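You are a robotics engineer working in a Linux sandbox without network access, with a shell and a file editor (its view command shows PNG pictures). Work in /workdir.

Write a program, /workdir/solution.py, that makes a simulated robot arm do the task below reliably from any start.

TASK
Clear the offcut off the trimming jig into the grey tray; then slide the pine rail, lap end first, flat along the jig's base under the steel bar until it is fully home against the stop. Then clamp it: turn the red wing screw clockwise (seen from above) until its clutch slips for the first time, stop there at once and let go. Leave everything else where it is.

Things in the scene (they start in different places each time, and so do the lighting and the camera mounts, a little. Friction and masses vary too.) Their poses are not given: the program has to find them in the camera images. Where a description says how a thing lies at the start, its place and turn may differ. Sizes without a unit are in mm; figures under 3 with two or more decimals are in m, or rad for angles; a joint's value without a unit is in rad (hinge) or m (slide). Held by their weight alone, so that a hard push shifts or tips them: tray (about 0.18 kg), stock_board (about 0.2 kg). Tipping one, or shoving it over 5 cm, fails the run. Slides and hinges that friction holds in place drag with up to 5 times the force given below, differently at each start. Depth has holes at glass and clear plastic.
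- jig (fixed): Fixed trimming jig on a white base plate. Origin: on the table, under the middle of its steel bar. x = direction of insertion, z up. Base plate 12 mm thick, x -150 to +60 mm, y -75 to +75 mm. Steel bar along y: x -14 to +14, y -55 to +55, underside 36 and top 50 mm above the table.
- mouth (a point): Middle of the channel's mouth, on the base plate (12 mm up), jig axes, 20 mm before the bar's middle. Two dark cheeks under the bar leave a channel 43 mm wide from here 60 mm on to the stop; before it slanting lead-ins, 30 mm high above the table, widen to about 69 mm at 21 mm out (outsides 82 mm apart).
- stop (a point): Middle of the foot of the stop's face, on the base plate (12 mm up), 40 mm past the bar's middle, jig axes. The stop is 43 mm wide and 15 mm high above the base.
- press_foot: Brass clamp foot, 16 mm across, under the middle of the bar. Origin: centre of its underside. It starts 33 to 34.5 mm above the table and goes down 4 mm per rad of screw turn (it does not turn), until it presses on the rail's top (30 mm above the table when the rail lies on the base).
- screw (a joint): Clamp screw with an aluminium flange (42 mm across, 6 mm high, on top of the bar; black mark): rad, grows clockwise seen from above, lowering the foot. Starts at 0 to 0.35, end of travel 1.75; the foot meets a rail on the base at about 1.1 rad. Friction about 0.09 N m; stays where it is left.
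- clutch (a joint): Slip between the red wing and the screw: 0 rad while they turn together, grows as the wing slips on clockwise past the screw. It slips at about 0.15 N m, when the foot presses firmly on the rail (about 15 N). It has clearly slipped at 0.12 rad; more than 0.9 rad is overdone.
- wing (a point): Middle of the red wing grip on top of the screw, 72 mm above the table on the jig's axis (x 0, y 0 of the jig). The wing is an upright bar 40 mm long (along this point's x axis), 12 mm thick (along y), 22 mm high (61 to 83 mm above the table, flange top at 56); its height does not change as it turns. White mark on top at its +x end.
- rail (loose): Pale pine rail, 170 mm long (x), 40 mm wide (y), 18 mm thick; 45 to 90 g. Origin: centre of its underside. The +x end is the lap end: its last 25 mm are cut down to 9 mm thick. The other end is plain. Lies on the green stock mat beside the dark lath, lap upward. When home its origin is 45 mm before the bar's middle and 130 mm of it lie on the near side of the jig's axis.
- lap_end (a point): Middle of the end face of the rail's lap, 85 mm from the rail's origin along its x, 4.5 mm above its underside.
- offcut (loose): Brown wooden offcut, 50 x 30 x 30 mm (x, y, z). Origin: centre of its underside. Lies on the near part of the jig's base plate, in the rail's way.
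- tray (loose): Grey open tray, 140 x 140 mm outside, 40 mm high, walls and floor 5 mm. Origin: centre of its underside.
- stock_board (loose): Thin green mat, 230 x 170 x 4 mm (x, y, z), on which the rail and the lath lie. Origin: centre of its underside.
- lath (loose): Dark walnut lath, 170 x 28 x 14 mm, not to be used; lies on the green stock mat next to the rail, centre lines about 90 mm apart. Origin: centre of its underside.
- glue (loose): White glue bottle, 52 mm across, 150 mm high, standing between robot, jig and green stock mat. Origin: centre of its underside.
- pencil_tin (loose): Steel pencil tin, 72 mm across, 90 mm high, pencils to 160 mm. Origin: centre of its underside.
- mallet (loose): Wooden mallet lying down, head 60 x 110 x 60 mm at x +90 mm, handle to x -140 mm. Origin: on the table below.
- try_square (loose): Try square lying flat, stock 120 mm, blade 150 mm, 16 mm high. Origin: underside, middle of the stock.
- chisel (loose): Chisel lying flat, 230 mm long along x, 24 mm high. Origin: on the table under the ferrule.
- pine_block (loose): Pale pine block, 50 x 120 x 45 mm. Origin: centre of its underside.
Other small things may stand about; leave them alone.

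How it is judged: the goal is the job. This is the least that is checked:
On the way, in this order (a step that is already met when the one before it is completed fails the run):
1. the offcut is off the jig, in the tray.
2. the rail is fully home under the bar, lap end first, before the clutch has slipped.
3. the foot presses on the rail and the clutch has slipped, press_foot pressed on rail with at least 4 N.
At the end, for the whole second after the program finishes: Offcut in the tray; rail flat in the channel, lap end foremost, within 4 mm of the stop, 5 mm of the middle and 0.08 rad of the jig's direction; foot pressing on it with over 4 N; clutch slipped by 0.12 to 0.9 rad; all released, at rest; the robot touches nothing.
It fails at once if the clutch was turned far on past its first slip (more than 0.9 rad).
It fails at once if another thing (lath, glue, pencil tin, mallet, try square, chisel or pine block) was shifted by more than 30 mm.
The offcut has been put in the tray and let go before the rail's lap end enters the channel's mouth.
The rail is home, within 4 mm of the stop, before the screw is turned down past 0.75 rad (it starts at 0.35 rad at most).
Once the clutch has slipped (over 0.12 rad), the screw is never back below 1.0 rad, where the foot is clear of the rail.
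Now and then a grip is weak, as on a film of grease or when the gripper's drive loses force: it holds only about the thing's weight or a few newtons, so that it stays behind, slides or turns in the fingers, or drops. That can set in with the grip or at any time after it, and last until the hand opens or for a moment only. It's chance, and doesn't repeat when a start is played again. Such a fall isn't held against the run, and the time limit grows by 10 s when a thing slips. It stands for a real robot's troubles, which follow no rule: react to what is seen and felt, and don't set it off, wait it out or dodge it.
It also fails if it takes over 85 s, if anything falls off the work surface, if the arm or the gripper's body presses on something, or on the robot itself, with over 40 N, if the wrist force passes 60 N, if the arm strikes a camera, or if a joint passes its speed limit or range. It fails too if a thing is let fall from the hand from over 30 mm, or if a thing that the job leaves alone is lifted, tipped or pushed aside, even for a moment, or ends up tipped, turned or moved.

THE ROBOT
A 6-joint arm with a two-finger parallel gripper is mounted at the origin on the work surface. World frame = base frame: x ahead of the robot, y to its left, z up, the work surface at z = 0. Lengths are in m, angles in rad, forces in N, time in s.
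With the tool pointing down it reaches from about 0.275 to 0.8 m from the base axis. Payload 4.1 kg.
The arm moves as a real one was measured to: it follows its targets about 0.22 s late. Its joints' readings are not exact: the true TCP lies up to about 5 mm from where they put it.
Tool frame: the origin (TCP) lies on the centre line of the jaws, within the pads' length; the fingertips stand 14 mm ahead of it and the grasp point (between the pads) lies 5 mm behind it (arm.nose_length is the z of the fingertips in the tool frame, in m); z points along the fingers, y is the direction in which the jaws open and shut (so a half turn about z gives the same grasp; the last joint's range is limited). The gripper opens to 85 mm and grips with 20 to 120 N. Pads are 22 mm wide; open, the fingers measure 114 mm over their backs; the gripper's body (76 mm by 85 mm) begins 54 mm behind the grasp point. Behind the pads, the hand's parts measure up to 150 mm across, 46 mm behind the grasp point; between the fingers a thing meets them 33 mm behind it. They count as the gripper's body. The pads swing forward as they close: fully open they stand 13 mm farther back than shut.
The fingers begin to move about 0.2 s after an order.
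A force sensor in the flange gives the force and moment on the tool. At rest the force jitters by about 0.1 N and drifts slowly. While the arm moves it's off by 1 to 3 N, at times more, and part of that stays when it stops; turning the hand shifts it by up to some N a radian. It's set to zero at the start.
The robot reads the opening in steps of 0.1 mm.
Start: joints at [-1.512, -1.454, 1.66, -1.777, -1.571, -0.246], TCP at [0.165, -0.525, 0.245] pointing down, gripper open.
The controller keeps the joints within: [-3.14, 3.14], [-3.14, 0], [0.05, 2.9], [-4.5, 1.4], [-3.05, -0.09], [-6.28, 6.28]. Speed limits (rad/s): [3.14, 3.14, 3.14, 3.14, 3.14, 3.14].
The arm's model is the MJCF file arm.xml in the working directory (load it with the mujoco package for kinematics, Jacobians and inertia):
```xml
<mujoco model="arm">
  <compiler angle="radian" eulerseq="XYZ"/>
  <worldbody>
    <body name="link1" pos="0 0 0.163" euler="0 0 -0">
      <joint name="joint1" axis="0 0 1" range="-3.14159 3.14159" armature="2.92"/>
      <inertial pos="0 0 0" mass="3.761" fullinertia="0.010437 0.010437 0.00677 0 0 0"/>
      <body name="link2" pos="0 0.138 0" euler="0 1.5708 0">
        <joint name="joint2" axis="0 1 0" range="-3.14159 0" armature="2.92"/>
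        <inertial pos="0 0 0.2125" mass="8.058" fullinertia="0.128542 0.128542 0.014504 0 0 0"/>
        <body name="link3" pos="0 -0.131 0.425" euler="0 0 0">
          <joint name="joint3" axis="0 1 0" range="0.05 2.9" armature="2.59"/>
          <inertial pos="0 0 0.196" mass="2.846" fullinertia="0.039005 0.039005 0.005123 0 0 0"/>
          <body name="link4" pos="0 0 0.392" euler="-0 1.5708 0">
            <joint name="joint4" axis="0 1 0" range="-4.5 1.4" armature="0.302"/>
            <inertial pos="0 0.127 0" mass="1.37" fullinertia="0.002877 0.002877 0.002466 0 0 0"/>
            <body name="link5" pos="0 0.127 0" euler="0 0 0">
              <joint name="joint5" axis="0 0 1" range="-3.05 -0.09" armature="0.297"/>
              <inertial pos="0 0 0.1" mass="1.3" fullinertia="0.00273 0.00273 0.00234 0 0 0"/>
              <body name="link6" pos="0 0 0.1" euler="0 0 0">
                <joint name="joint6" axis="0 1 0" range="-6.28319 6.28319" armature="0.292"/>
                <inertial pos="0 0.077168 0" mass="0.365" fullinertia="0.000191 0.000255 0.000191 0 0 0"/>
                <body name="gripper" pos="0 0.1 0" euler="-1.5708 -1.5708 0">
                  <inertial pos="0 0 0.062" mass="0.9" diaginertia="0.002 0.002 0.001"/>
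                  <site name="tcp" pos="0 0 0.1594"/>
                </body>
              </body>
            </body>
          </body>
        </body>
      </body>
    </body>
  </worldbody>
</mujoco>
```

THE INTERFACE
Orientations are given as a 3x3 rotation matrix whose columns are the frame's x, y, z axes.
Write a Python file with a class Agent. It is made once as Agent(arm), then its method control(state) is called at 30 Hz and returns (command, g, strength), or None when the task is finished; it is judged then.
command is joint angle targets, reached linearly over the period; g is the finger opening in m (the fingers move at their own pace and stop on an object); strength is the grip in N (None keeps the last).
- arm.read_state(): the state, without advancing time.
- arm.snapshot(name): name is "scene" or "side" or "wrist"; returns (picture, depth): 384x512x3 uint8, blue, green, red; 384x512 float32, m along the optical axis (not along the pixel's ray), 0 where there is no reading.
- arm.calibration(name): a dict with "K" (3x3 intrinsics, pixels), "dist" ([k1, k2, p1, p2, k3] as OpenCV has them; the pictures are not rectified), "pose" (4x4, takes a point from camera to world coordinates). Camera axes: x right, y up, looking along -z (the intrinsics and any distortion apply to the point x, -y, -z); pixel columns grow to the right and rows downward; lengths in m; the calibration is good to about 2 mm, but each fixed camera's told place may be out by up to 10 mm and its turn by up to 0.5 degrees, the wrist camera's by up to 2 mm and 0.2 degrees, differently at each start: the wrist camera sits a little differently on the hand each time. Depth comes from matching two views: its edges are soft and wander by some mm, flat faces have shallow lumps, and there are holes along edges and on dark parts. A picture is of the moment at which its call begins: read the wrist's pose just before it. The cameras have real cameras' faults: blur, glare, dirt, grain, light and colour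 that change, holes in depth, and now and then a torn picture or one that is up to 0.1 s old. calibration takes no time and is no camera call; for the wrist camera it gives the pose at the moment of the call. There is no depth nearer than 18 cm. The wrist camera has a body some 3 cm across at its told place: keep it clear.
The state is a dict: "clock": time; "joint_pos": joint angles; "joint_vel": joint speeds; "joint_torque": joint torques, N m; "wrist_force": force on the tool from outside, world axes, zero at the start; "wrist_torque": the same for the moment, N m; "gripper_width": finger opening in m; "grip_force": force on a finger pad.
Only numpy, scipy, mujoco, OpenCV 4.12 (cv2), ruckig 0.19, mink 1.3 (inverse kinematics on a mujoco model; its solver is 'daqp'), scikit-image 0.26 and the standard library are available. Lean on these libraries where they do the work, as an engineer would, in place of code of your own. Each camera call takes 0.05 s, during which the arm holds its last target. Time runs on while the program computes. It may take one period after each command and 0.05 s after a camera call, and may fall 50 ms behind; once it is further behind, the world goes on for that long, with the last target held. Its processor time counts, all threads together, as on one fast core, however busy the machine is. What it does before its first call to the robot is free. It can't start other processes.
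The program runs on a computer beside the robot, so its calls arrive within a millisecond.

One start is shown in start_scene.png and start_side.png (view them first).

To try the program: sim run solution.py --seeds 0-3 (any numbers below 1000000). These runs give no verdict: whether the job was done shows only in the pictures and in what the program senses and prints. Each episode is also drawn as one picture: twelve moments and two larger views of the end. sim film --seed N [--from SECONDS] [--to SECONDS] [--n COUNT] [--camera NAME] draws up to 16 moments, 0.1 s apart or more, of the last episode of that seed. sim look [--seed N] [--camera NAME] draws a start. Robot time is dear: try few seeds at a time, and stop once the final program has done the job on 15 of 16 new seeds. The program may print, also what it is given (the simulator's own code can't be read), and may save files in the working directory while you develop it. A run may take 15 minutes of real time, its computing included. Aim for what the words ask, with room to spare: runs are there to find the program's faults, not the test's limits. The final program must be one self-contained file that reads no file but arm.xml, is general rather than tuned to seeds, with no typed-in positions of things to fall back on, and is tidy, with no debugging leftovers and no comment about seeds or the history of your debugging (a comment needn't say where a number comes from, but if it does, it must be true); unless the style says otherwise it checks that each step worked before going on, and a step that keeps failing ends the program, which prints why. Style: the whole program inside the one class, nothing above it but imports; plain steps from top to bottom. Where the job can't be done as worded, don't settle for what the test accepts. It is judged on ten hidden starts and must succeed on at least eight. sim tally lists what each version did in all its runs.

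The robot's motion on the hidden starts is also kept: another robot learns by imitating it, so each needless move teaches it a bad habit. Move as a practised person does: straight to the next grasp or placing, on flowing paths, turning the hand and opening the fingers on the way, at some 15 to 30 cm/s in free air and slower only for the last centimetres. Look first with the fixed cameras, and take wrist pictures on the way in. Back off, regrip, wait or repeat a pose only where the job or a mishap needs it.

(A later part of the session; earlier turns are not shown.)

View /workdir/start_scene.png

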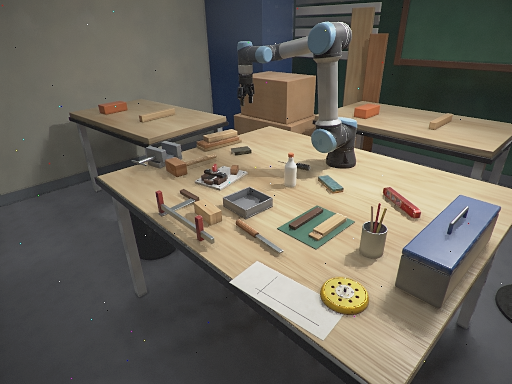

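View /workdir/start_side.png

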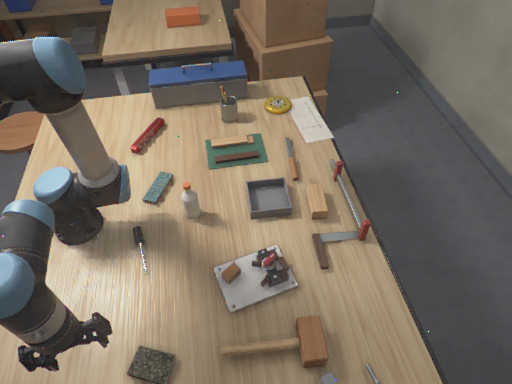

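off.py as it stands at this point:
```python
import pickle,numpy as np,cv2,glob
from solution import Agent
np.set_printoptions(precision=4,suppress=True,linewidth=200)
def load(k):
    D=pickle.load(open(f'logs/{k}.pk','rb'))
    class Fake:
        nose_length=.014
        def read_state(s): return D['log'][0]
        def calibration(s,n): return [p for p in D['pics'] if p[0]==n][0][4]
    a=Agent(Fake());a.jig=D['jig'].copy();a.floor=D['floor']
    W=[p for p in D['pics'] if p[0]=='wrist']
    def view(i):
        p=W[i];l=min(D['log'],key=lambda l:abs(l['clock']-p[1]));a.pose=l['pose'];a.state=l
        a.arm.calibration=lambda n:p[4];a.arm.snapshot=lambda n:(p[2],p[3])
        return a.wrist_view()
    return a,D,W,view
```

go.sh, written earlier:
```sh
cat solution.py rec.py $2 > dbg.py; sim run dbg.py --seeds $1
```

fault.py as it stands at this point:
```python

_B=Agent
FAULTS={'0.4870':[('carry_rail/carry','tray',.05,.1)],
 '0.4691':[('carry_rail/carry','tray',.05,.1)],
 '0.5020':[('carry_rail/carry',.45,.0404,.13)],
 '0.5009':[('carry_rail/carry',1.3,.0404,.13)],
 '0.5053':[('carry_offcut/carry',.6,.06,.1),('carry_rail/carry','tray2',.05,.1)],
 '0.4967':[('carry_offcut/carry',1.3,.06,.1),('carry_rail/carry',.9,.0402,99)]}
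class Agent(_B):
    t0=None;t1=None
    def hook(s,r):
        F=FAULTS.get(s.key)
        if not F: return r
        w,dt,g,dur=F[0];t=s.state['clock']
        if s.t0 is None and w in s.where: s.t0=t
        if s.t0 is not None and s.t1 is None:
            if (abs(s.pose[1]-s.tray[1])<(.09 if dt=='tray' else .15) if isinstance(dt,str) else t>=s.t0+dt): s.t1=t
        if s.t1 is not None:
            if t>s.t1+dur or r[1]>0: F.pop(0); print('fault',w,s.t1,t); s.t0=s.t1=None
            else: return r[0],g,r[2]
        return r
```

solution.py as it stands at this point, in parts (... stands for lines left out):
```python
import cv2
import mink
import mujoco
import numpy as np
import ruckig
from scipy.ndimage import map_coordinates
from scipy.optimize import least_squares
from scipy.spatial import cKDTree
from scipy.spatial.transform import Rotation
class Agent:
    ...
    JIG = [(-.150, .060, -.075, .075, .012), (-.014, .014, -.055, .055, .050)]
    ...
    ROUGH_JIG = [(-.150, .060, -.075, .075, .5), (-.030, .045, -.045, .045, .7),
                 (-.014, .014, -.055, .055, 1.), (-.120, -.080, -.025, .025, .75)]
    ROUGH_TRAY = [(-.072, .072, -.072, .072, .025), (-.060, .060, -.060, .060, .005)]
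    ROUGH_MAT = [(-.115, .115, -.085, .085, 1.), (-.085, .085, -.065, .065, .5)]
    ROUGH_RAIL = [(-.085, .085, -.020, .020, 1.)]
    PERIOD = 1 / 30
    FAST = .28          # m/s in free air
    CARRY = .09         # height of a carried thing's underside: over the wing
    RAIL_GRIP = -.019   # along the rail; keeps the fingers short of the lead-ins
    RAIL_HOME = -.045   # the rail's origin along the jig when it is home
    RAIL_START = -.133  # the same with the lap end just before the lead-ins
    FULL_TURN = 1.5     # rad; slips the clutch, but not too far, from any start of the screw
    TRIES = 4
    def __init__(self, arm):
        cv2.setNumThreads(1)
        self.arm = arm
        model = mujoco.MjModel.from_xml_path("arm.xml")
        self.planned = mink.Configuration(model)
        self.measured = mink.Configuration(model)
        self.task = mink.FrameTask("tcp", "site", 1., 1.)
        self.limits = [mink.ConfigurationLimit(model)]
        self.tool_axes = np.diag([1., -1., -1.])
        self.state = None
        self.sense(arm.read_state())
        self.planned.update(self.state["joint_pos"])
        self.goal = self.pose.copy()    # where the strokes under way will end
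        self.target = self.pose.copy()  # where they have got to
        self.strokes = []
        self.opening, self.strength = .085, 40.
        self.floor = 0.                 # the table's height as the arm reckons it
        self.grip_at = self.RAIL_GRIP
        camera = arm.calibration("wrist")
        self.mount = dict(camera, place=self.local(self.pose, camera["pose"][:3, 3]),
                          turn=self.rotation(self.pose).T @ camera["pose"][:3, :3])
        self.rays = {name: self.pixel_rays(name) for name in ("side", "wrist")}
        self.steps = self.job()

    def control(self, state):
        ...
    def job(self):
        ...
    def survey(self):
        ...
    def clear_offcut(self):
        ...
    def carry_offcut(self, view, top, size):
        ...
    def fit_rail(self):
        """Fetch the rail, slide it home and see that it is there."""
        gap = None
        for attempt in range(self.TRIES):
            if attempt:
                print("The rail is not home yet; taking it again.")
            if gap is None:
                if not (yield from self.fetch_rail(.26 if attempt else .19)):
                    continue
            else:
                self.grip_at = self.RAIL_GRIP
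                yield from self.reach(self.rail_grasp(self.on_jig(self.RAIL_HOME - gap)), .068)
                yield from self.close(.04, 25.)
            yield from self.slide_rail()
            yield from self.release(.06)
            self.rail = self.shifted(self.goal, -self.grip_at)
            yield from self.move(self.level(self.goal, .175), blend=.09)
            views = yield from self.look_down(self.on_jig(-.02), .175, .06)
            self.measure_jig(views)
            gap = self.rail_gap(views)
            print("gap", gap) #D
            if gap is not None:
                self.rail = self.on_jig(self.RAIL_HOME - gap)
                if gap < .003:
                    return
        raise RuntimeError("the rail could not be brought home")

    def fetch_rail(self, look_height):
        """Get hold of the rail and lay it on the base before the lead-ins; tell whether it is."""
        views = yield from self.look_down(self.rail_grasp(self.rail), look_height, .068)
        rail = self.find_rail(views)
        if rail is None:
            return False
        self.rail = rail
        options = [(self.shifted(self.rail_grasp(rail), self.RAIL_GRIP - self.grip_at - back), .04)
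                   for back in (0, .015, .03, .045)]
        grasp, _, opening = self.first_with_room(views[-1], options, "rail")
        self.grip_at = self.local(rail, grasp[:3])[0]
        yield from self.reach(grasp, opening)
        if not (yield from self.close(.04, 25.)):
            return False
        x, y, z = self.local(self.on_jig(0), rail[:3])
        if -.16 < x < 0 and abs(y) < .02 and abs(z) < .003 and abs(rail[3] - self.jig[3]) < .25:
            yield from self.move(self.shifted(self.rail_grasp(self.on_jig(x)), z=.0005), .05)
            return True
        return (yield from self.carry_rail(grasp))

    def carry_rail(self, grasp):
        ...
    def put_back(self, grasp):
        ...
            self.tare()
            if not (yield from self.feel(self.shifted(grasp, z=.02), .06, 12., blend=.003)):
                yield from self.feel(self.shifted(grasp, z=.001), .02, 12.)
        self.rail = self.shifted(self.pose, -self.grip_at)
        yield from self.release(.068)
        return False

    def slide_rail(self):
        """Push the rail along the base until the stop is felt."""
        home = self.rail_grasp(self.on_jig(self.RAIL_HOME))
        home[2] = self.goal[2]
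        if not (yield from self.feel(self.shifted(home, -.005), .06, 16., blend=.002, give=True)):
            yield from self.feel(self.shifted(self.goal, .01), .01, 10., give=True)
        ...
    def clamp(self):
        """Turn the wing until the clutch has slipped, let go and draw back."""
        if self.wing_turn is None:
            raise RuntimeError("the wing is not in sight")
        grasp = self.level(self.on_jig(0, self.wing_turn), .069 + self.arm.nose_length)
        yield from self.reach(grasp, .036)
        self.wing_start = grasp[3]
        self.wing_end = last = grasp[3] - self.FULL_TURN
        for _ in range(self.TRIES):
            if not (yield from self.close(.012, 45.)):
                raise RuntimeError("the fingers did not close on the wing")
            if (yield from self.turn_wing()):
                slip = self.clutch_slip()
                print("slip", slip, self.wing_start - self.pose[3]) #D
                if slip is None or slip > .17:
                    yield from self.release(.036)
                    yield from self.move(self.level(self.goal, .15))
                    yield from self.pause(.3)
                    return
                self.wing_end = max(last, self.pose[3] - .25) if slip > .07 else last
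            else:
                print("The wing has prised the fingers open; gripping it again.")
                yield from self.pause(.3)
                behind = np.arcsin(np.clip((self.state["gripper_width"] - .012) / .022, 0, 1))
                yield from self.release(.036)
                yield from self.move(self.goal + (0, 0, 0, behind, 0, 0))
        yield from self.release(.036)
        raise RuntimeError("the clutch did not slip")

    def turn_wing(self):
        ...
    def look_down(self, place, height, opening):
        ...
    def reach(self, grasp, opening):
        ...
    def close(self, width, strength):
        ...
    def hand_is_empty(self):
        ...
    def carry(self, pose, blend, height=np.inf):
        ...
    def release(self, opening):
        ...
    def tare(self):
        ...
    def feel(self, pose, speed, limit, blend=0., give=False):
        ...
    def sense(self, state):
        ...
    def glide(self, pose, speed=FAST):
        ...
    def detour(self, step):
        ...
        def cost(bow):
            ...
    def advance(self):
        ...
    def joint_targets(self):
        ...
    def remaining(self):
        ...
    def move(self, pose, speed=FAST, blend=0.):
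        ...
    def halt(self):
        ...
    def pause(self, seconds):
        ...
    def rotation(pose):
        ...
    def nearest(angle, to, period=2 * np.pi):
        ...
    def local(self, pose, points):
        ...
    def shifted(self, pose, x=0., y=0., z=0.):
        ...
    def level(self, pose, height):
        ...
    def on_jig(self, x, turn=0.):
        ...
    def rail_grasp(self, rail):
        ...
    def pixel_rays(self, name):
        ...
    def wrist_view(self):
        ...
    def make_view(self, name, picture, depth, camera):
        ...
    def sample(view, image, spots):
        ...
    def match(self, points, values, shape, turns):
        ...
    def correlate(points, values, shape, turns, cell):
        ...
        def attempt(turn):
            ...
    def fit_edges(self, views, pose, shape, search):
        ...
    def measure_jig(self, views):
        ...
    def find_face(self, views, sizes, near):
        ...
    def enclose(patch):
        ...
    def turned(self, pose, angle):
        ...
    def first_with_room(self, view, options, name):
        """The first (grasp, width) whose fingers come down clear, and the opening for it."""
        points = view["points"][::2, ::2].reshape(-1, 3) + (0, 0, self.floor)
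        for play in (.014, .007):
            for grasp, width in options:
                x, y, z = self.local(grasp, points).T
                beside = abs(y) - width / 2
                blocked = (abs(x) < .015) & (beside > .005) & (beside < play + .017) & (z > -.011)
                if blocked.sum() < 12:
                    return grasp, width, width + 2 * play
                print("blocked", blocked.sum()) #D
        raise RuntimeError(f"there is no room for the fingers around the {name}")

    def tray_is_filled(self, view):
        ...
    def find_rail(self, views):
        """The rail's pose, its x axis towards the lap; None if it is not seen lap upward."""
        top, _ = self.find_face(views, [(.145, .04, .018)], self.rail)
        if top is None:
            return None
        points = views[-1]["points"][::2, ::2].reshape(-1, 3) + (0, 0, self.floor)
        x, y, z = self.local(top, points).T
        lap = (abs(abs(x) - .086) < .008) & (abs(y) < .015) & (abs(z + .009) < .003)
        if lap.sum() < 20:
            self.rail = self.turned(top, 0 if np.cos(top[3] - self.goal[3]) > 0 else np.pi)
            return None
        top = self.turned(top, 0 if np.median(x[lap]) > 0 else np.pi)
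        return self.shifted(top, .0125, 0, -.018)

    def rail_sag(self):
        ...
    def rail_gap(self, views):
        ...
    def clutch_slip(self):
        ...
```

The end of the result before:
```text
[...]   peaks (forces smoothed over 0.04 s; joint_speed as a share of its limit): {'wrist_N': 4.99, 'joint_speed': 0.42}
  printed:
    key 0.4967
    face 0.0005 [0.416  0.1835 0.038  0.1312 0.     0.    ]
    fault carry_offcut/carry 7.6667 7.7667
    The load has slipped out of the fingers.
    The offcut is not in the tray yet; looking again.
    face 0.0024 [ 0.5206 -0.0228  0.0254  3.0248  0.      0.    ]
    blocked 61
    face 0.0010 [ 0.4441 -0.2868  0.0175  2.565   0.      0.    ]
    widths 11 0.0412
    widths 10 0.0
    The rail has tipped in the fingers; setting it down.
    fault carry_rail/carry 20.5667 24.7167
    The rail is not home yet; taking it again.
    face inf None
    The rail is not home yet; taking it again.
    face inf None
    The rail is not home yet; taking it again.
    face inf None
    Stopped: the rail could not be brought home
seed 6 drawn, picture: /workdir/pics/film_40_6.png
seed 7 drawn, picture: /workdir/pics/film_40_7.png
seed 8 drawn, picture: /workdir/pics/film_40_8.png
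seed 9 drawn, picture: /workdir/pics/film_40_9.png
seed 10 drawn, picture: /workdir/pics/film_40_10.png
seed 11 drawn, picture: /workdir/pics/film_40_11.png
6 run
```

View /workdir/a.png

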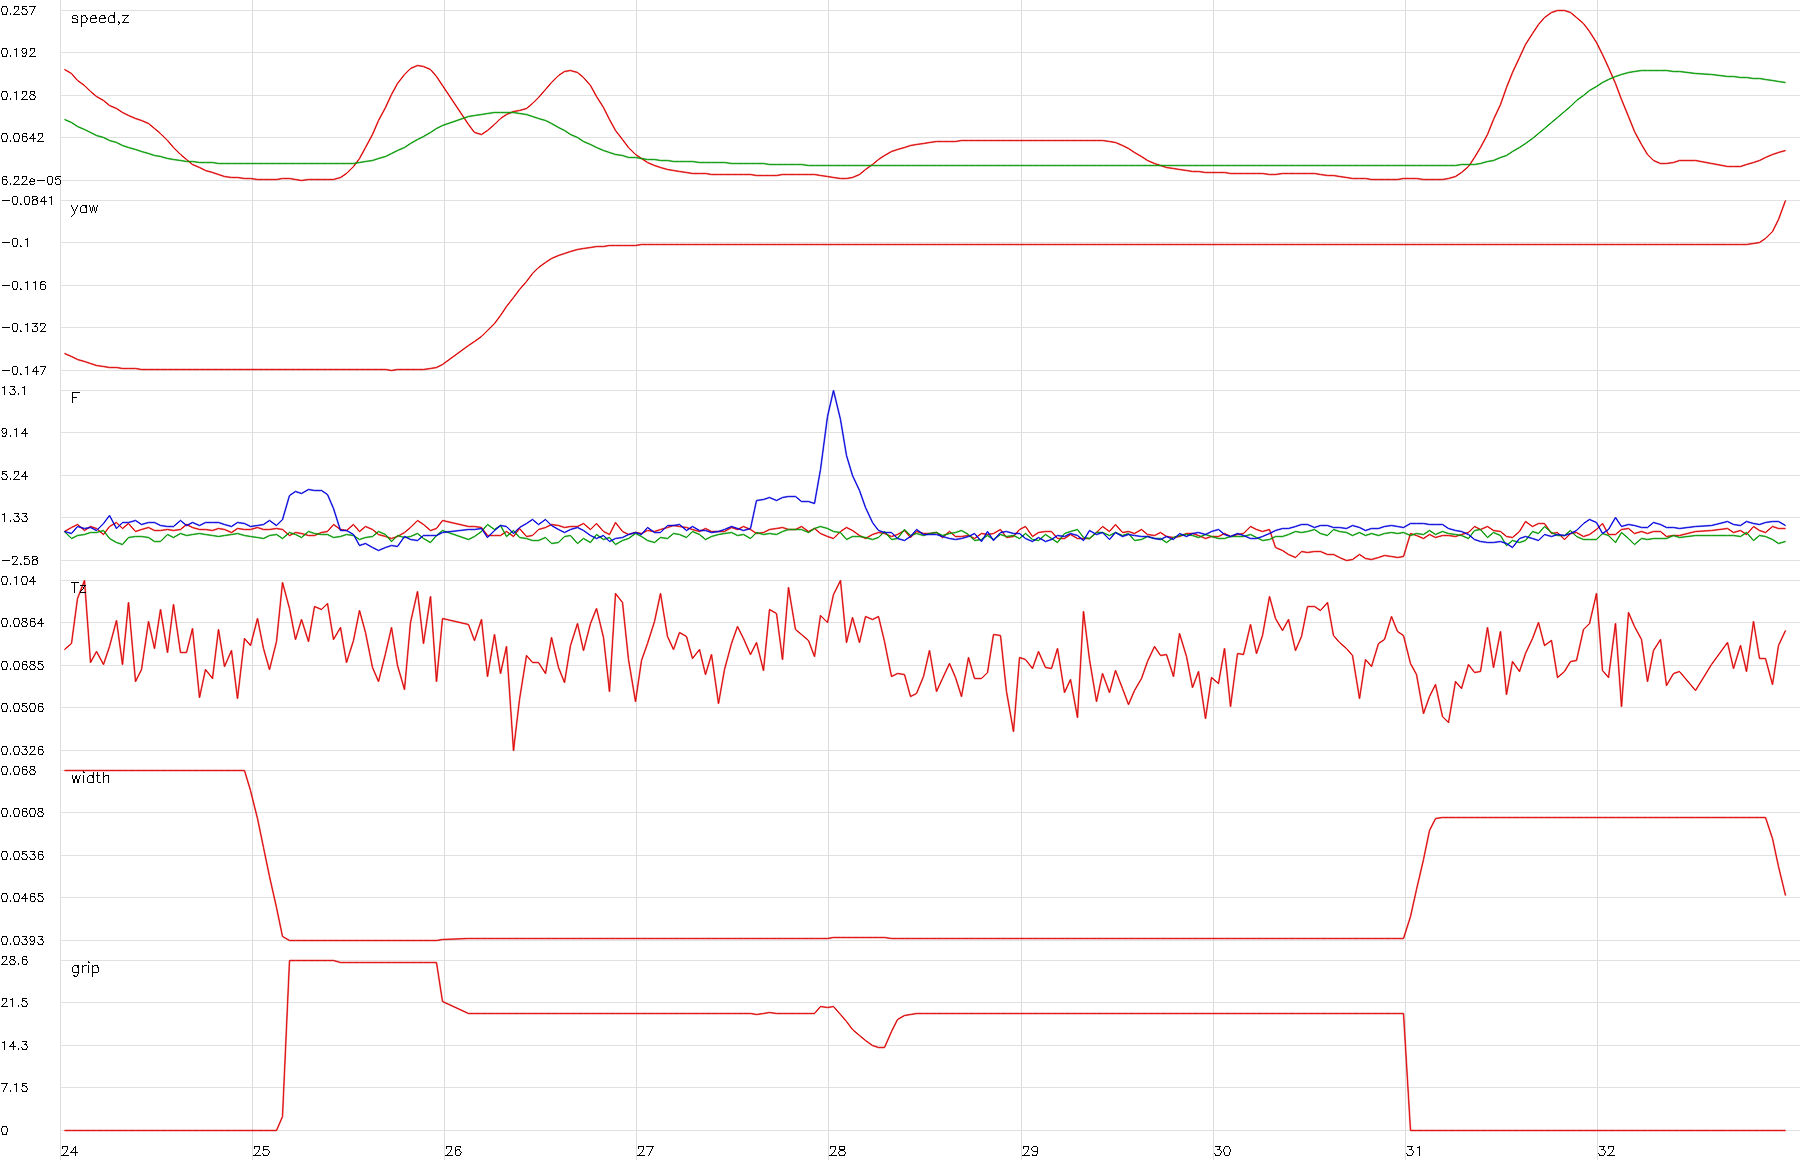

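```bash
cd /workdir; cat > t4.py <<'E'
from off import *
import sys
o=[]
for k in sys.argv[1:]:
    a,D,W,view=load(k);v=view(len(W)-1)
    h=cv2.applyColorMap(np.clip(np.nan_to_num(v['points'][...,2]+.005)/.08*255,0,255).astype('u1'),cv2.COLORMAP_TURBO)
    o.append(np.vstack([v['picture'],h]))
cv2.imwrite('a.png',np.hstack(o))
E
python t4.py 0.5009 0.5053 0.4967
```

View /workdir/a.png

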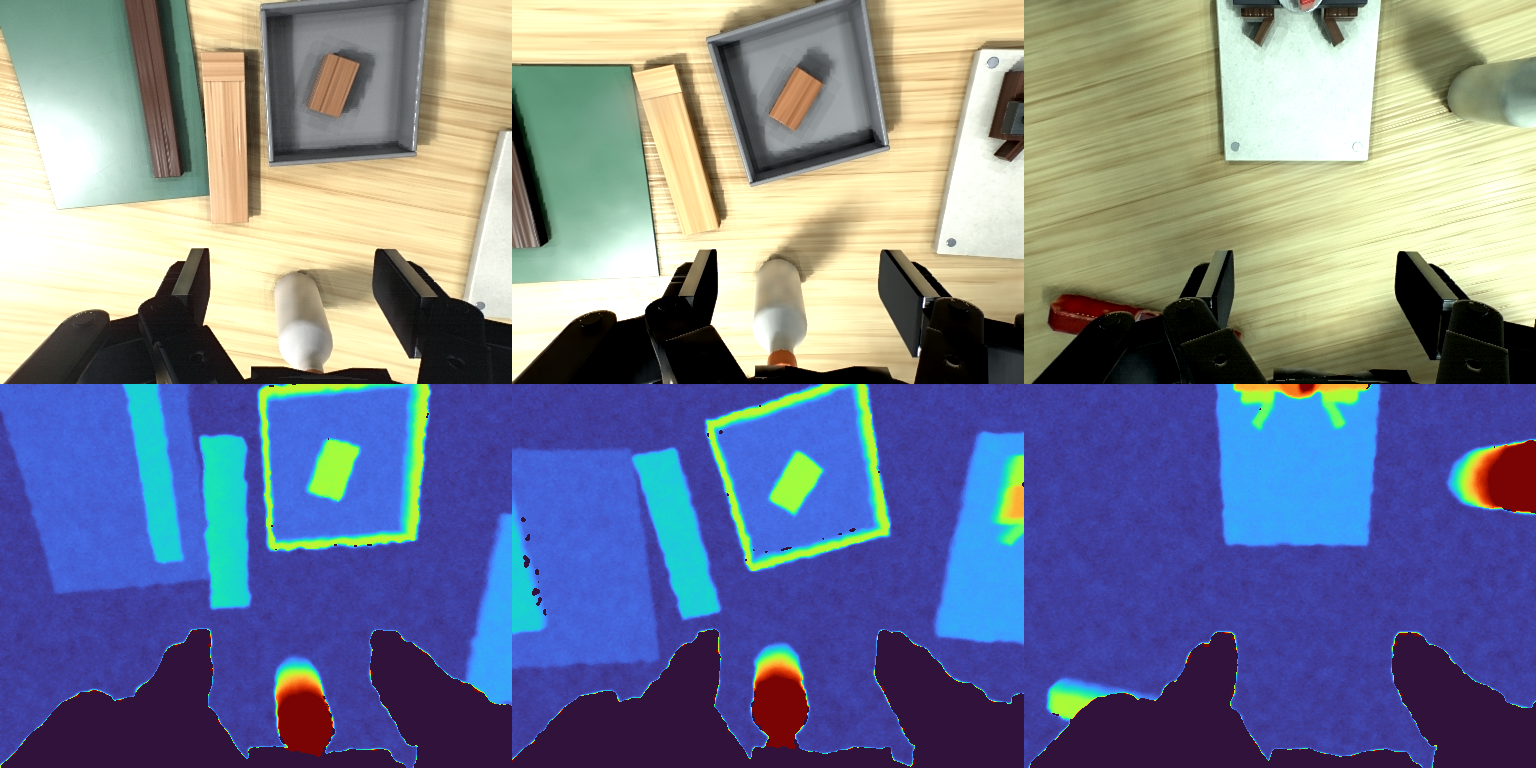

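```bash
cd /workdir; python - <<'E'
s=open('solution.py').read()
def cut(a,b,new):
    global s
    i=s.index(a);j=s.index(b,i) if b else len(s);s=s[:i]+new+s[j:]
def rep(a,b):
    global s
    assert a in s,a; s=s.replace(a,b)
rep('''        if rail is None:
            return False
        self.rail = rail
''','''        if rail is None:
            print("The rail is not to be seen lying lap upward.")
            self.rail[:2] = (self.rail[:2] + self.rail_seen[:2]) / 2
            return False
        self.rail, self.rail_seen = rail, rail.copy()
''')
rep('''            self.rail = self.turned(top, 0 if np.cos(top[3] - self.goal[3]) > 0 else np.pi)
''','''            self.rail_seen = top
''')
rep('''        gap = None
        for attempt''','''        gap, self.rail_seen = None, self.rail.copy()
        for attempt''')
rep('''                blocked = (abs(x) < .015) & (beside > .005) & (beside < play + .017) & (z > -.011)
                if blocked.sum() < 12:''','''                fingers = (abs(x) < .015) & (beside > .005) & (beside < play + .017) & (z > -.011)
                body = (abs(x) < .04) & (abs(y) < .075) & (z > .045)
                blocked = fingers | body
                if blocked.sum() < 12:''')
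rep('''        points = view["points"][::2, ::2].reshape(-1, 3) + (0, 0, self.floor)
        for play''','''        # The rims of depth holes, the hand's own among them, are not to be trusted.
        sound = cv2.erode((view["depth"] > 0).astype(np.uint8), np.ones((7, 7)))[::2, ::2] > 0
        points = view["points"][::2, ::2][sound] + (0, 0, self.floor)
        for play''')
rep('''                raise RuntimeError("the fingers did not close on the wing")
            if (yield''','''                print("The fingers did not close on the wing.")
                yield from self.release(.036)
            elif (yield''')
rep('''        self.grip_at = self.RAIL_GRIP
        camera''','''        self.grip_at = self.RAIL_GRIP   # where along the rail the fingers hold it
        self.held_width = 0.
        self.unloaded = self.load       # the wrist's force and twist in free air
        camera''')
open('solution.py','w').write(s)
E
cat > fault.py <<'E'

_B=Agent
FAULTS={ '0.5020':[('carry_rail/carry',.45,.0402,.05)],
 '0.5009':[('carry_rail/carry',1.3,.0402,.05),('slide_rail',1.15,.043,99)],
 '0.4967':[('carry_rail/carry',.9,.0402,99)]}
class Agent(_B):
    t0=None;t1=None
    def hook(s,r):
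        F=FAULTS.get(s.key)
        if not F: return r
        w,dt,g,dur=F[0];t=s.state['clock']
        if s.t0 is None and w in s.where: s.t0=t
        if s.t0 is not None and s.t1 is None and t>=s.t0+dt: s.t1=t
        if s.t1 is not None:
            if t>s.t1+dur or r[1]>0: F.pop(0); print('fault',w,s.t1,t); s.t0=s.t1=None
            else: return r[0],g,r[2]
        return r
E
sh go.sh 8,9,11 fault.py | grep -v '^    jig\|contrast'; cat solution.py
```

```text
seed 8: ran (41.38 s, 0.29 s of it while the program computed)
  peaks (forces smoothed over 0.04 s; joint_speed as a share of its limit): {'wrist_N': 25.94, 'joint_speed': 0.41}
  printed:
    key 0.5020
    face 0.0014 [0.4675 0.1766 0.0372 2.6403 0.     0.    ]
    face 0.0005 [ 0.4617 -0.3341  0.0169  2.7826  0.      0.    ]
    fault carry_rail/carry 14.525 14.5917
    widths 11 0.038400000000000004
    The rail has tipped in the fingers; setting it down.
    The rail is not home yet; taking it again.
    face 0.0007 [ 0.4623 -0.3352  0.0166  2.7782  0.      0.    ]
    The load has slipped out of the fingers.
    The rail is not home yet; taking it again.
    face 0.0008 [ 0.463  -0.336   0.0166  2.7697  0.      0.    ]
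    widths 11 0.0414
    widths 11 0.0414
    touch 0.0005247513478676101 -0.0006060836590442101
    stop [-0.0002  0.0001 -0.0004]
    gap 0.0014999999999999458
    slip 0.36000000000000065 1.3589435639067469
    Done: offcut in the tray, rail home and clamped.
seed 9: ran (38.88 s, 0.35 s of it while the program computed)
  peaks (forces smoothed over 0.04 s; joint_speed as a share of its limit): {'wrist_N': 34.83, 'joint_speed': 0.25}
  printed:
    key 0.5009
    face 0.0006 [ 0.4946 -0.2595  0.0385  3.0365  0.      0.    ]
    face 0.0009 [0.5822 0.2888 0.0179 0.2009 0.     0.    ]
    widths 10 0.04050000000000001
    fault carry_rail/carry 14.2 14.2667
    widths 11 0.037200000000000004
    The rail has tipped in the fingers; setting it down.
    The rail is not home yet; taking it again.
    face 0.0010 [ 0.4413 -0.2597  0.027   0.1704  0.      0.    ]
    stop [ 0.0047 -0.     -0.    ]
    fault slide_rail 23.3667 25.0
    gap 0.023999999999999966
    The rail is not home yet; taking it again.
    stop [-0.0001 -0.0001  0.    ]
    gap 0.0004999999999999449
    slip 0.3000000000000006 1.263312126592079
    Done: offcut in the tray, rail home and clamped.
seed 11: ran (25.66 s, 0.34 s of it while the program computed)
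  peaks (forces smoothed over 0.04 s; joint_speed as a share of its limit): {'wrist_N': 2.8, 'joint_speed': 0.28}
  printed:
    key 0.4967
    face 0.0009 [0.4162 0.1831 0.0379 0.1018 0.     0.    ]
    face 0.0008 [ 0.444  -0.2867  0.0175  2.557   0.      0.    ]
    widths 11 0.041
    widths 11 0.0
    The rail has tipped in the fingers; setting it down.
    fault carry_rail/carry 14.6583 18.8083
    The rail is not home yet; taking it again.
    face inf None
    The rail is not to be seen lying lap upward.
    The rail is not home yet; taking it again.
    face inf None
    The rail is not to be seen lying lap upward.
    The rail is not home yet; taking it again.
    face inf None
    The rail is not to be seen lying lap upward.
    Stopped: the rail could not be brought home
seed 8 drawn, picture: /workdir/pics/film_43_8.png
seed 9 drawn, picture: /workdir/pics/film_43_9.png
seed 11 drawn, picture: /workdir/pics/film_43_11.png
3 run
import cv2
import mink
import mujoco
import numpy as np
import ruckig
from scipy.ndimage import map_coordinates
from scipy.optimize import least_squares
from scipy.spatial import cKDTree
from scipy.spatial.transform import Rotation


class Agent:
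    """Clears the jig, slides the rail home and clamps it.

    The job is a generator: each `yield` lets one control period pass. A pose is
    (x, y, z, yaw, pitch, roll); the hand's x axis points to its camera's side
    and its z axis up. A shape is a list of top faces (x0, x1, y0, y1, height).
    """

    JIG = [(-.150, .060, -.075, .075, .012), (-.014, .014, -.055, .055, .050)]
    # How things show in the side camera's charts; the last figure is the chart's value.
    ROUGH_JIG = [(-.150, .060, -.075, .075, .5), (-.030, .045, -.045, .045, .7),
                 (-.014, .014, -.055, .055, 1.), (-.120, -.080, -.025, .025, .75)]
    ROUGH_TRAY = [(-.072, .072, -.072, .072, .025), (-.060, .060, -.060, .060, .005)]
    ROUGH_MAT = [(-.115, .115, -.085, .085, 1.), (-.085, .085, -.065, .065, .5)]
    ROUGH_RAIL = [(-.085, .085, -.020, .020, 1.)]

    PERIOD = 1 / 30
    FAST = .28          # m/s in free air
    CARRY = .09         # height of a carried thing's underside: over the wing
    RAIL_GRIP = -.019   # along the rail; keeps the fingers short of the lead-ins
    RAIL_HOME = -.045   # the rail's origin along the jig when it is home
    RAIL_START = -.133  # the same with the lap end just before the lead-ins
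    FULL_TURN = 1.5     # rad; slips the clutch, but not too far, from any start of the screw
    TRIES = 4

    def __init__(self, arm):
        cv2.setNumThreads(1)
        self.arm = arm
        model = mujoco.MjModel.from_xml_path("arm.xml")
        self.planned = mink.Configuration(model)
        self.measured = mink.Configuration(model)
        self.task = mink.FrameTask("tcp", "site", 1., 1.)
        self.limits = [mink.ConfigurationLimit(model)]
        self.tool_axes = np.diag([1., -1., -1.])
        self.state = None
        self.sense(arm.read_state())
        self.planned.update(self.state["joint_pos"])
        self.goal = self.pose.copy()    # where the strokes under way will end
        self.target = self.pose.copy()  # where they have got to
        self.strokes = []
        self.opening, self.strength = .085, 40.
        self.floor = 0.                 # the table's height as the arm reckons it
        self.grip_at = self.RAIL_GRIP   # where along the rail the fingers hold it
        self.held_width = 0.
        self.unloaded = self.load       # the wrist's force and twist in free air
        camera = arm.calibration("wrist")
        self.mount = dict(camera, place=self.local(self.pose, camera["pose"][:3, 3]),
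                          turn=self.rotation(self.pose).T @ camera["pose"][:3, :3])
        self.rays = {name: self.pixel_rays(name) for name in ("side", "wrist")}
        self.steps = self.job()

    def control(self, state):
        self.sense(state)
        try:
            next(self.steps)
        except StopIteration:
            return None
        except RuntimeError as reason:
            print("Stopped:", reason)
            return None
        self.advance()
        return self.joint_targets(), self.opening, self.strength

    # ------------------------------------------------------------------ the job

    def job(self):
        self.survey()
        yield from self.clear_offcut()
        yield from self.fit_rail()
        yield from self.clamp()
        print("Done: offcut in the tray, rail home and clamped.")

    def survey(self):
        """Find everything roughly with the fixed side camera."""
        shots = [self.arm.snapshot("side") for _ in range(3)]
        picture, depth = (np.median(part, axis=0).astype(np.float32) for part in zip(*shots))
        view = self.make_view("side", picture, depth, self.arm.calibration("side"))
        points = view["points"]
        reach = np.hypot(points[..., 0], points[..., 1])
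        near = (reach > .22) & (reach < .85) & (points[..., 0] > 0) & (points[..., 2] > -.02) & (points[..., 2] < .19)
        points, colour = points[near], picture[near] + 8
        height = points[:, 2]
        colour /= np.median(colour[abs(height) < .004], axis=0)
        self.tall = cKDTree(points[height > .1][:, :2])

        turns = np.radians(np.arange(-180, 180, 10))
        blue, green, red = np.log(colour).T
        wing = cKDTree(points[(red - green > .15) & (abs(height - .078) < .01)][:, :2])
        by_wing = np.isfinite(wing.query(points[:, :2], distance_upper_bound=.18)[0])
        relief = np.interp(height, (.003, .012, .05), (0, .5, 1)) * np.where(by_wing, 1, .4)
        self.jig = self.match(points, relief, self.ROUGH_JIG, turns)
        grey = np.clip(blue - red, 0, .1) / .1 * (height < .05)
        self.tray = self.match(points, grey * np.clip(height, 0, .03), self.ROUGH_TRAY, turns[14:23])
        green = np.clip(np.minimum(green - red, -red / 3), 0, None) * (height < .02)
        green = np.clip(green / np.percentile(green, 98), 0, 1)
        mat = self.match(points, green, self.ROUGH_MAT, turns[9:27])
        on_mat = (abs(self.local(mat, points)[:, :2]) < (.125, .095)).all(axis=1)
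        pine = on_mat * np.clip(height / .015, 0, 1) * np.clip(colour[:, 2], 0, 1)
        self.rail = self.match(points, pine, self.ROUGH_RAIL, turns[9:27])

        spots = self.local(self.jig, points)
        offcut = (abs(spots[:, 0] + .1) < .05) & (abs(spots[:, 1]) < .07) & (height > .03)
        if offcut.sum() < 10:
            raise RuntimeError("no jig with an offcut on it is in sight")
        self.offcut = np.r_[np.median(points[offcut], axis=0)[:2], 0, self.jig[3:]]

    def clear_offcut(self):
        """Move the offcut from the jig into the tray."""
        views = yield from self.look_down(self.offcut, .23, .07)
        rough = self.jig
        self.measure_jig(views)
        for thing in (self.tray, self.rail):
            thing[:2] += self.jig[:2] - rough[:2]
        for _ in range(self.TRIES):
            top, size = self.find_face(views, [(.05, .03, .03), (.03, .03, .05)], self.offcut)
            if top is not None:
                x, y, z = self.local(self.tray, self.shifted(top, z=-size[2])[:3])
                if max(abs(x), abs(y)) < .062 and z < self.floor + .025:
                    return
                if (yield from self.carry_offcut(views[-1], top, size)):
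                    return
            print("The offcut is not in the tray yet; looking again.")
            views = yield from self.look_down(self.offcut, .26, .085)
        raise RuntimeError("the offcut could not be put in the tray")

    def carry_offcut(self, view, top, size):
        """Pick the offcut up and set it down in the tray; tell whether it lies there."""
        options = [(self.shifted(self.turned(top, quarter * np.pi / 2), z=-.009), size[1 - quarter % 2])
                   for quarter in range(4)]
        options.sort(key=lambda option: abs(option[0][3] - self.goal[3]) + 20 * option[1])
        grasp, width, opening = self.first_with_room(view, options, "offcut")
        self.offcut = grasp
        yield from self.reach(grasp, opening)
        if not (yield from self.close(width, 20.)):
            return False

        hang = size[2] - .009
        over_tray = np.r_[self.tray[:3], grasp[3:]]
        for place, height, blend in ((grasp, self.CARRY, .04), (over_tray, self.CARRY, .04), (over_tray, .017, .012)):
            if not (yield from self.carry(self.level(place, height + hang), blend)):
                self.offcut = self.pose
                return False
        self.offcut = over_tray
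        self.tare()
        yield from self.feel(self.level(over_tray, .0065 + hang), .04, 6.)
        yield from self.release(width + .016)

        yield from self.move(self.level(over_tray, .15), blend=.06)
        self.glide(self.level(self.rail_grasp(self.rail), .19))
        while self.pose[2] < self.floor + .1:
            yield
        if self.tray_is_filled(self.wrist_view()):
            return True
        self.halt()
        return False

    def fit_rail(self):
        """Fetch the rail, slide it home and see that it is there."""
        gap, self.rail_seen = None, self.rail.copy()
        for attempt in range(self.TRIES):
            if attempt:
                print("The rail is not home yet; taking it again.")
            if gap is None:
                if not (yield from self.fetch_rail(.26 if attempt else .19)):
                    continue
            else:
                self.grip_at = self.RAIL_GRIP
                yield from self.reach(self.rail_grasp(self.on_jig(self.RAIL_HOME - gap)), .068)
                yield from self.close(.04, 25.)
            yield from self.slide_rail()
            yield from self.release(.06)
            self.rail = self.shifted(self.goal, -self.grip_at)
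            yield from self.move(self.level(self.goal, .175), blend=.09)
            views = yield from self.look_down(self.on_jig(-.02), .175, .06)
            self.measure_jig(views)
            gap = self.rail_gap(views)
            print("gap", gap) #D
            if gap is not None:
                self.rail = self.on_jig(self.RAIL_HOME - gap)
                if gap < .003:
                    return
        raise RuntimeError("the rail could not be brought home")

    def fetch_rail(self, look_height):
        """Get hold of the rail and lay it on the base before the lead-ins; tell whether it is."""
        views = yield from self.look_down(self.rail_grasp(self.rail), look_height, .068)
        rail = self.find_rail(views)
        if rail is None:
            print("The rail is not to be seen lying lap upward.")
            self.rail[:2] = (self.rail[:2] + self.rail_seen[:2]) / 2
            return False
        self.rail, self.rail_seen = rail, rail.copy()
        options = [(self.shifted(self.rail_grasp(rail), self.RAIL_GRIP - self.grip_at - back), .04)
                   for back in (0, .015, .03, .045)]
        grasp, _, opening = self.first_with_room(views[-1], options, "rail")
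        self.grip_at = self.local(rail, grasp[:3])[0]
        yield from self.reach(grasp, opening)
        if not (yield from self.close(.04, 25.)):
            return False
        x, y, z = self.local(self.on_jig(0), rail[:3])
        if -.16 < x < 0 and abs(y) < .02 and abs(z) < .003 and abs(rail[3] - self.jig[3]) < .25:
            yield from self.move(self.shifted(self.rail_grasp(self.on_jig(x)), z=.0005), .05)
            return True
        return (yield from self.carry_rail(grasp))

    def carry_rail(self, grasp):
        """Lift the rail, take it across and lower it until it touches the base."""
        landing = self.rail_grasp(self.on_jig(self.RAIL_START))
        lifted, across = (self.level(place, self.CARRY + .018) for place in (grasp, landing))
        held = (yield from self.carry(lifted, .035)) and (yield from self.carry(across, .035, lifted[2] - .013))
        if held and self.rail_sag() > .008:
            self.halt()
            return (yield from self.put_back(grasp))
        if held and (yield from self.carry(across, .035)):
            sag = self.rail_sag()
            if sag > .008:
                return (yield from self.put_back(landing))
            if (yield from self.carry(self.shifted(landing, z=.0045 + max(sag, 0)), .005)):
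                # A firmer touch lets the base press a slightly tipped rail level again.
                self.tare()
                yield from self.feel(self.shifted(landing, z=-.005), .008, 12. if sag > .003 else 3.5)
                print("touch", self.pose[2] - landing[2], sag) #D
        self.rail = self.shifted(self.pose, -self.grip_at)
        return not self.hand_is_empty()

    def put_back(self, grasp):
        """Set down a rail that has tipped in the fingers, and let go of it."""
        print("The rail has tipped in the fingers; setting it down.")
        if (yield from self.carry(self.level(grasp, self.CARRY + .018), .002)):
            self.tare()
            if not (yield from self.feel(self.shifted(grasp, z=.02), .06, 12., blend=.003)):
< truncated lines 308-548 >
... # ----------------------------------------------------------------- geometry

    @staticmethod
    def rotation(pose):
        return Rotation.from_euler("ZYX", pose[3:]).as_matrix()

    @staticmethod
    def nearest(angle, to, period=2 * np.pi):
        return angle + period * np.round((to - angle) / period)

    def local(self, pose, points):
        return (points - pose[:3]) @ self.rotation(pose)

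    def shifted(self, pose, x=0., y=0., z=0.):
        return np.r_[pose[:3] + self.rotation(pose) @ (x, y, z), pose[3:]]

    def level(self, pose, height):
        """The hand upright over a pose, at a height above the table."""
        return np.r_[pose[:2], self.floor + height, pose[3], 0, 0]

    def on_jig(self, x, turn=0.):
        """A pose on the base plate's centre line."""
        return self.shifted(self.jig, x, 0, .012) + (0, 0, 0, turn, 0, 0)

    def rail_grasp(self, rail):
        return self.shifted(rail, self.grip_at, 0, self.arm.nose_length + .002)

    # --------------------------------------------------------------- perception

    def pixel_rays(self, name):
        camera = self.arm.calibration(name)
        pixels = np.mgrid[:512, :384].T.reshape(-1, 1, 2).astype(np.float32)
        x, y = cv2.undistortPoints(pixels, camera["K"], camera["dist"]).reshape(384, 512, 2).transpose(2, 0, 1)
        return np.dstack([x, -y, -np.ones_like(x)])

    def wrist_view(self):
        camera = self.arm.calibration("wrist")
        picture, depth = self.arm.snapshot("wrist")
        return self.make_view("wrist", picture, cv2.medianBlur(depth, 3), camera)

    def make_view(self, name, picture, depth, camera):
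        """A point per pixel, with the camera's tilt and height set right by the table."""
        turn, place = camera["pose"][:3, :3], camera["pose"][:3, 3].copy()
        cloud = self.rays[name] * np.where(depth > 0, depth, np.nan)[..., None]
        sample = cloud[::6, ::6].reshape(-1, 3) @ turn.T
        sample = sample[(abs(sample[:, 2] + place[2]) < .02) & (np.hypot(*(sample + place).T[:2]) < 1)]
        floor = self.floor
        if len(sample) > 300:
            terms = np.c_[sample[:, :2], np.ones(len(sample))]
            plane = np.r_[0, 0, np.percentile(sample[:, 2], 20)]
            for band in (.003, .002, .0015, .0015):
                table = abs(sample[:, 2] - terms @ plane) < band * max(1, 2 * place[2])
                plane = np.linalg.lstsq(terms[table], sample[table, 2], rcond=None)[0]
            turn = Rotation.from_rotvec((-plane[1], plane[0], 0)).as_matrix() @ turn
            floor = place[2] + plane[2]
        place[2] -= floor
        points = cv2.transform(cloud, np.c_[turn, place])
        return dict(points=points, picture=picture, depth=depth, floor=floor,
                    turn=turn, place=place, K=camera["K"], dist=camera["dist"])

    @staticmethod
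    def sample(view, image, spots):
        """An image's values where given points (z above the table) appear."""
        ahead = (spots.reshape(-1, 3) - view["place"]) @ view["turn"] * (1, -1, -1)
        flat = ahead[:, :2] / ahead[:, 2:]
        square = (flat ** 2).sum(axis=1, keepdims=True)
        k1, k2, p1, p2, k3 = view["dist"]
        flat = (flat * (1 + np.polyval((k3, k2, k1, 0), square) + 2 * flat @ [[p2], [p1]])
                + square * (p2, p1))
        pixels = flat * np.diag(view["K"])[:2] + view["K"][:2, 2]
        return map_coordinates(image, pixels.T[::-1], order=1, cval=np.nan).reshape(spots.shape[:-1])

    def match(self, points, values, shape, turns):
        """The pose at which a shape best matches values spread over the table."""
        rough = self.correlate(points, values, shape, turns, .008)
        near = np.hypot(*(points - rough[:3]).T[:2]) < .22
        turns = rough[3] + np.radians(np.arange(-9, 10, 3))
        return self.correlate(points[near], values[near], shape, turns, .004)

    @staticmethod
    def correlate(points, values, shape, turns, cell):
        """Normalised correlation of a shape, bare all round, with a chart of the values."""
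        corner = points[:, :2].min(axis=0)
        index = ((points[:, :2] - corner) / cell + .5).astype(int)
        size = index.max(axis=0) + 1
        total, count = (cv2.GaussianBlur(np.bincount(index @ (size[1], 1), weights, size.prod())
                                         .reshape(size).astype(np.float32), (0, 0), .003 / cell)
                        for weights in (values, None))
        chart = total / (count + 1e-3)
        outline = np.array(shape[0][:4]) + .016 * np.array([-1, 1, -1, 1])
        half = int(np.hypot(abs(outline[:2]).max(), outline[3]) / cell)
        u, v = np.mgrid[-half:half + 1, -half:half + 1] * cell

        def attempt(turn):
            x, y = np.cos(turn) * u + np.sin(turn) * v, np.cos(turn) * v - np.sin(turn) * u
            model = np.full(x.shape, np.nan, np.float32)
            for x0, x1, y0, y1, value in [(*outline, 0)] + shape:
                model[(x >= x0) & (x <= x1) & (y >= y0) & (y <= y1)] = value
            mask = np.isfinite(model) / np.isfinite(model).sum()
            spread = np.nanstd(model)
            model = np.nan_to_num(model - np.nanmean(model)) * mask / spread
            product, mean, square = (cv2.filter2D(image, -1, kernel, borderType=cv2.BORDER_CONSTANT)
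                                     for image, kernel in ((chart, model), (chart, mask), (chart ** 2, mask)))
            _, score, _, at = cv2.minMaxLoc(product / np.sqrt(square - mean ** 2 + .25 * spread ** 2))
            return score, *(corner + cell * np.array(at[::-1])), turn
        _, x, y, turn = max(map(attempt, turns))
        return np.array([x, y, 0, turn, 0, 0])

    def fit_edges(self, views, pose, shape, search):
        """Refine an upright pose by where the shape's top faces fall away."""
        spots, normals = [], []
        for x0, x1, y0, y1, z in shape:
            corners = np.array([(x0, y0, z), (x1, y0, z), (x1, y1, z), (x0, y1, z)])
            for a, b in zip(corners, np.roll(corners, -1, axis=0)):
                length = np.linalg.norm(b - a)
                for along in np.arange(.004, length - .003, .002):
                    spots.append(a + (b - a) * along / length)
                    normals.append(np.cross(b - a, (0, 0, 1)) / length)
        spots, normals = np.array(spots), np.array(normals)
        offsets = np.linspace(-search, search, 25)
        lines = spots[:, None] + offsets[:, None] * normals[:, None]
        lines = lines @ self.rotation(pose).T + (*pose[:2], 0)
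        drop = np.concatenate([spots[:, 2:] - self.sample(view, view["points"][..., 2], lines) for view in views])
        edge = (abs(drop[:, :-1]) < .005) & (drop[:, 1:] >= .005)
        row, column = np.nonzero(edge & (edge.sum(axis=1, keepdims=True) == 1))
        if len(row) < 40:
            raise RuntimeError("the jig's edges cannot be made out")
        inner, outer = drop[row, column], drop[row, column + 1]
        found = offsets[column] + (.005 - inner) / (outer - inner) * (offsets[1] - offsets[0])
        spots, normals = spots[row % len(spots)], normals[row % len(spots)]
        # Soft edges make each face look smaller all round: one more unknown per face.
        terms = np.column_stack([normals[:, :2], np.cross(spots, normals)[:, 2]]
                                + [spots[:, 2] == face[4] for face in shape])
        # What the picture does not settle stays as it was.
        terms, found = np.r_[terms, .01 * np.eye(terms.shape[1])], np.r_[found, np.zeros(terms.shape[1])]
        x, y, turn = least_squares(lambda p: terms @ p - found, np.zeros(terms.shape[1]), lambda p: terms,
                                   loss="soft_l1", f_scale=.0007).x[:3]
        return self.shifted(pose, x, y) + (0, 0, 0, turn, 0, 0)

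    def measure_jig(self, views):
        """Place the jig exactly and read the wing's turn on it."""
        for search in (.024, .008, .006):
            self.jig = self.fit_edges(views, self.jig, self.JIG, search)
        self.jig[2] = self.floor
        high = np.concatenate([view["points"][abs(view["points"][..., 2] - .082) < .006] for view in views])
        spots = self.local(self.jig, high)[:, :2]
        spots = spots[np.hypot(*spots.T) < .024]
        self.wing_turn = None
        if len(spots) > 300:
            x, y = np.linalg.eigh(np.cov(spots.T))[1][:, 1]
            self.wing_turn = self.nearest(np.arctan2(y, x), 0, np.pi)
        print("jig", self.jig, self.wing_turn, spots.mean(axis=0), len(spots)) #D

    def find_face(self, views, sizes, near):
        """The pose of the loose thing's top face that best fits one of these sizes, and that size."""
        best = (np.inf, None, None)
        for view in views:
            points = view["points"][::2, ::2]
            normal = np.cross(points[2:, 1:-1] - points[:-2, 1:-1], points[1:-1, 2:] - points[1:-1, :-2])
            points = points[1:-1, 1:-1]
            flat = (abs(normal[..., 2]) > .8 * np.linalg.norm(normal, axis=2)) & (points[..., 2] > .01)
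            flat = cv2.morphologyEx(flat.astype(np.uint8), cv2.MORPH_OPEN, np.ones((3, 3)))
            _, labels, stats, _ = cv2.connectedComponentsWithStats(flat, connectivity=4)
            for label in 1 + np.flatnonzero(stats[1:, cv2.CC_STAT_AREA] > 60):
                pose, extent = self.enclose(points[labels == label])
                x, y, _ = self.local(self.jig, pose[:3])
                if abs(x - .01) < .05 and abs(y) < .06 and pose[2] < .06:
                    continue  # a part of the jig
                for size in sizes:
                    misfit = abs(np.array(size[:2]) - .005 - extent).max()
                    cost = misfit + .03 * np.hypot(*(pose - near)[:2])
                    if misfit < .007 and pose[2] > size[2] - .006 and cost < best[0]:
                        best = (cost, pose + (0, 0, self.floor, 0, 0, 0), size)
        print("face", "%.4f"%best[0], best[1]) #D
        return best[1:]

    @staticmethod
    def enclose(patch):
        """The pose, x along the longer side, and the size of the rectangle around a flat patch."""
        centre = patch.mean(axis=0)
        up = np.linalg.eigh(np.cov(patch.T))[1][:, 0]
        up = up * np.sign(up[2]) if abs(up[2]) < .998 else (0, 0, 1.)
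        tilt = Rotation.align_vectors([up], [(0, 0, 1)])[0]
        middle, extent, angle = cv2.minAreaRect(tilt.inv().apply(patch - centre)[:, :2].astype(np.float32))
        turn = tilt * Rotation.from_euler("z", angle + 90 * (extent[1] > extent[0]), degrees=True)
        return np.r_[centre + tilt.apply((*middle, 0)), turn.as_euler("ZYX")], sorted(extent, reverse=True)

    def turned(self, pose, angle):
        """A pose turned about its own z axis, with the yaw nearest the hand's."""
        angles = (Rotation.from_euler("ZYX", pose[3:]) * Rotation.from_euler("z", angle)).as_euler("ZYX")
        return np.r_[pose[:3], self.nearest(angles[0], self.goal[3]), angles[1:]]

    def first_with_room(self, view, options, name):
        """The first (grasp, width) whose fingers come down clear, and the opening for it."""
        # The rims of depth holes, the hand's own among them, are not to be trusted.
        sound = cv2.erode((view["depth"] > 0).astype(np.uint8), np.ones((7, 7)))[::2, ::2] > 0
        points = view["points"][::2, ::2][sound] + (0, 0, self.floor)
        for play in (.014, .007):
            for grasp, width in options:
                x, y, z = self.local(grasp, points).T
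                beside = abs(y) - width / 2
                fingers = (abs(x) < .015) & (beside > .005) & (beside < play + .017) & (z > -.011)
                body = (abs(x) < .04) & (abs(y) < .075) & (z > .045)
                blocked = fingers | body
                if blocked.sum() < 12:
                    return grasp, width, width + 2 * play
                print("blocked", blocked.sum()) #D
        raise RuntimeError(f"there is no room for the fingers around the {name}")

    def tray_is_filled(self, view):
        spots = self.local(self.tray, view["points"][::3, ::3].reshape(-1, 3))
        return ((abs(spots[:, :2]) < .045).all(axis=1) & (abs(spots[:, 2] - .042) < .018)).sum() > 60

    def find_rail(self, views):
        """The rail's pose, its x axis towards the lap; None if it is not seen lap upward."""
        top, _ = self.find_face(views, [(.145, .04, .018)], self.rail)
        if top is None:
            return None
        points = views[-1]["points"][::2, ::2].reshape(-1, 3) + (0, 0, self.floor)
        x, y, z = self.local(top, points).T
        lap = (abs(abs(x) - .086) < .008) & (abs(y) < .015) & (abs(z + .009) < .003)
        if lap.sum() < 20:
            self.rail_seen = top
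            return None
        top = self.turned(top, 0 if np.median(x[lap]) > 0 else np.pi)
        return self.shifted(top, .0125, 0, -.018)

    def rail_sag(self):
        """How far the held rail's front hangs below its place in the fingers.

        It is too near for depth, and the hole that it leaves narrows as it sinks.
        """
        depth = cv2.medianBlur(self.arm.snapshot("wrist")[1], 5)
        top = .016 - self.arm.nose_length
        y, x = np.meshgrid(np.arange(-.035, .035, .0002), np.linspace(.05, .075, 11))
        seen = self.sample(self.mount, depth, np.dstack([x, y, np.full_like(x, top)])) > .17
        widths = .0002 * (~seen).sum(axis=1)[seen[:, 0] & seen[:, -1]]
        print("widths", len(widths), np.median(widths)) #D
        if len(widths) < 3:
            return 0.
        return (self.mount["place"][2] - top) * (.0412 / max(np.median(widths), .01) - 1)

    def rail_gap(self, views):
        """How far the rail is from the stop, by its plain end; None if it is not there."""
        x, y = np.meshgrid(np.arange(-.19, -.07, .0005), np.linspace(-.012, .012, 9))
        spots = np.dstack([x, y, np.full_like(x, .03)]) @ self.rotation(self.jig).T + (*self.jig[:2], 0)
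        height = np.concatenate([self.sample(view, view["points"][..., 2], spots) for view in views])
        ends = np.nonzero((height[:, :-1] < .024) & (abs(height[:, 1:] - .03) <= .006))[1]
        if len(ends) < 9:
            return None
        return self.RAIL_HOME - .085 - np.median(x[0, ends])

    def clutch_slip(self):
        """How far the flange's black mark is behind the held wing; None if it cannot be seen."""
        red = self.arm.snapshot("wrist")[0][..., 2].astype(np.float32) + 10
        angle, radius = np.meshgrid(np.arange(-.4, 1., .02), np.arange(.015, .023, .0005))
        flange = np.full_like(angle, self.floor + .056 - self.pose[2])
        ring = self.sample(self.mount, red, np.dstack([radius * np.cos(angle), radius * np.sin(angle), flange]))
        ring = cv2.blur(ring, (3, 5))
        contrast = 1 - ring[:, 9:-9] / np.minimum(ring[:, :-18], ring[:, 18:])
        _, darkest, _, (column, _) = cv2.minMaxLoc(contrast)
        print("contrast", darkest) #D
        return angle[0, column + 9] if darkest > .35 else None
```

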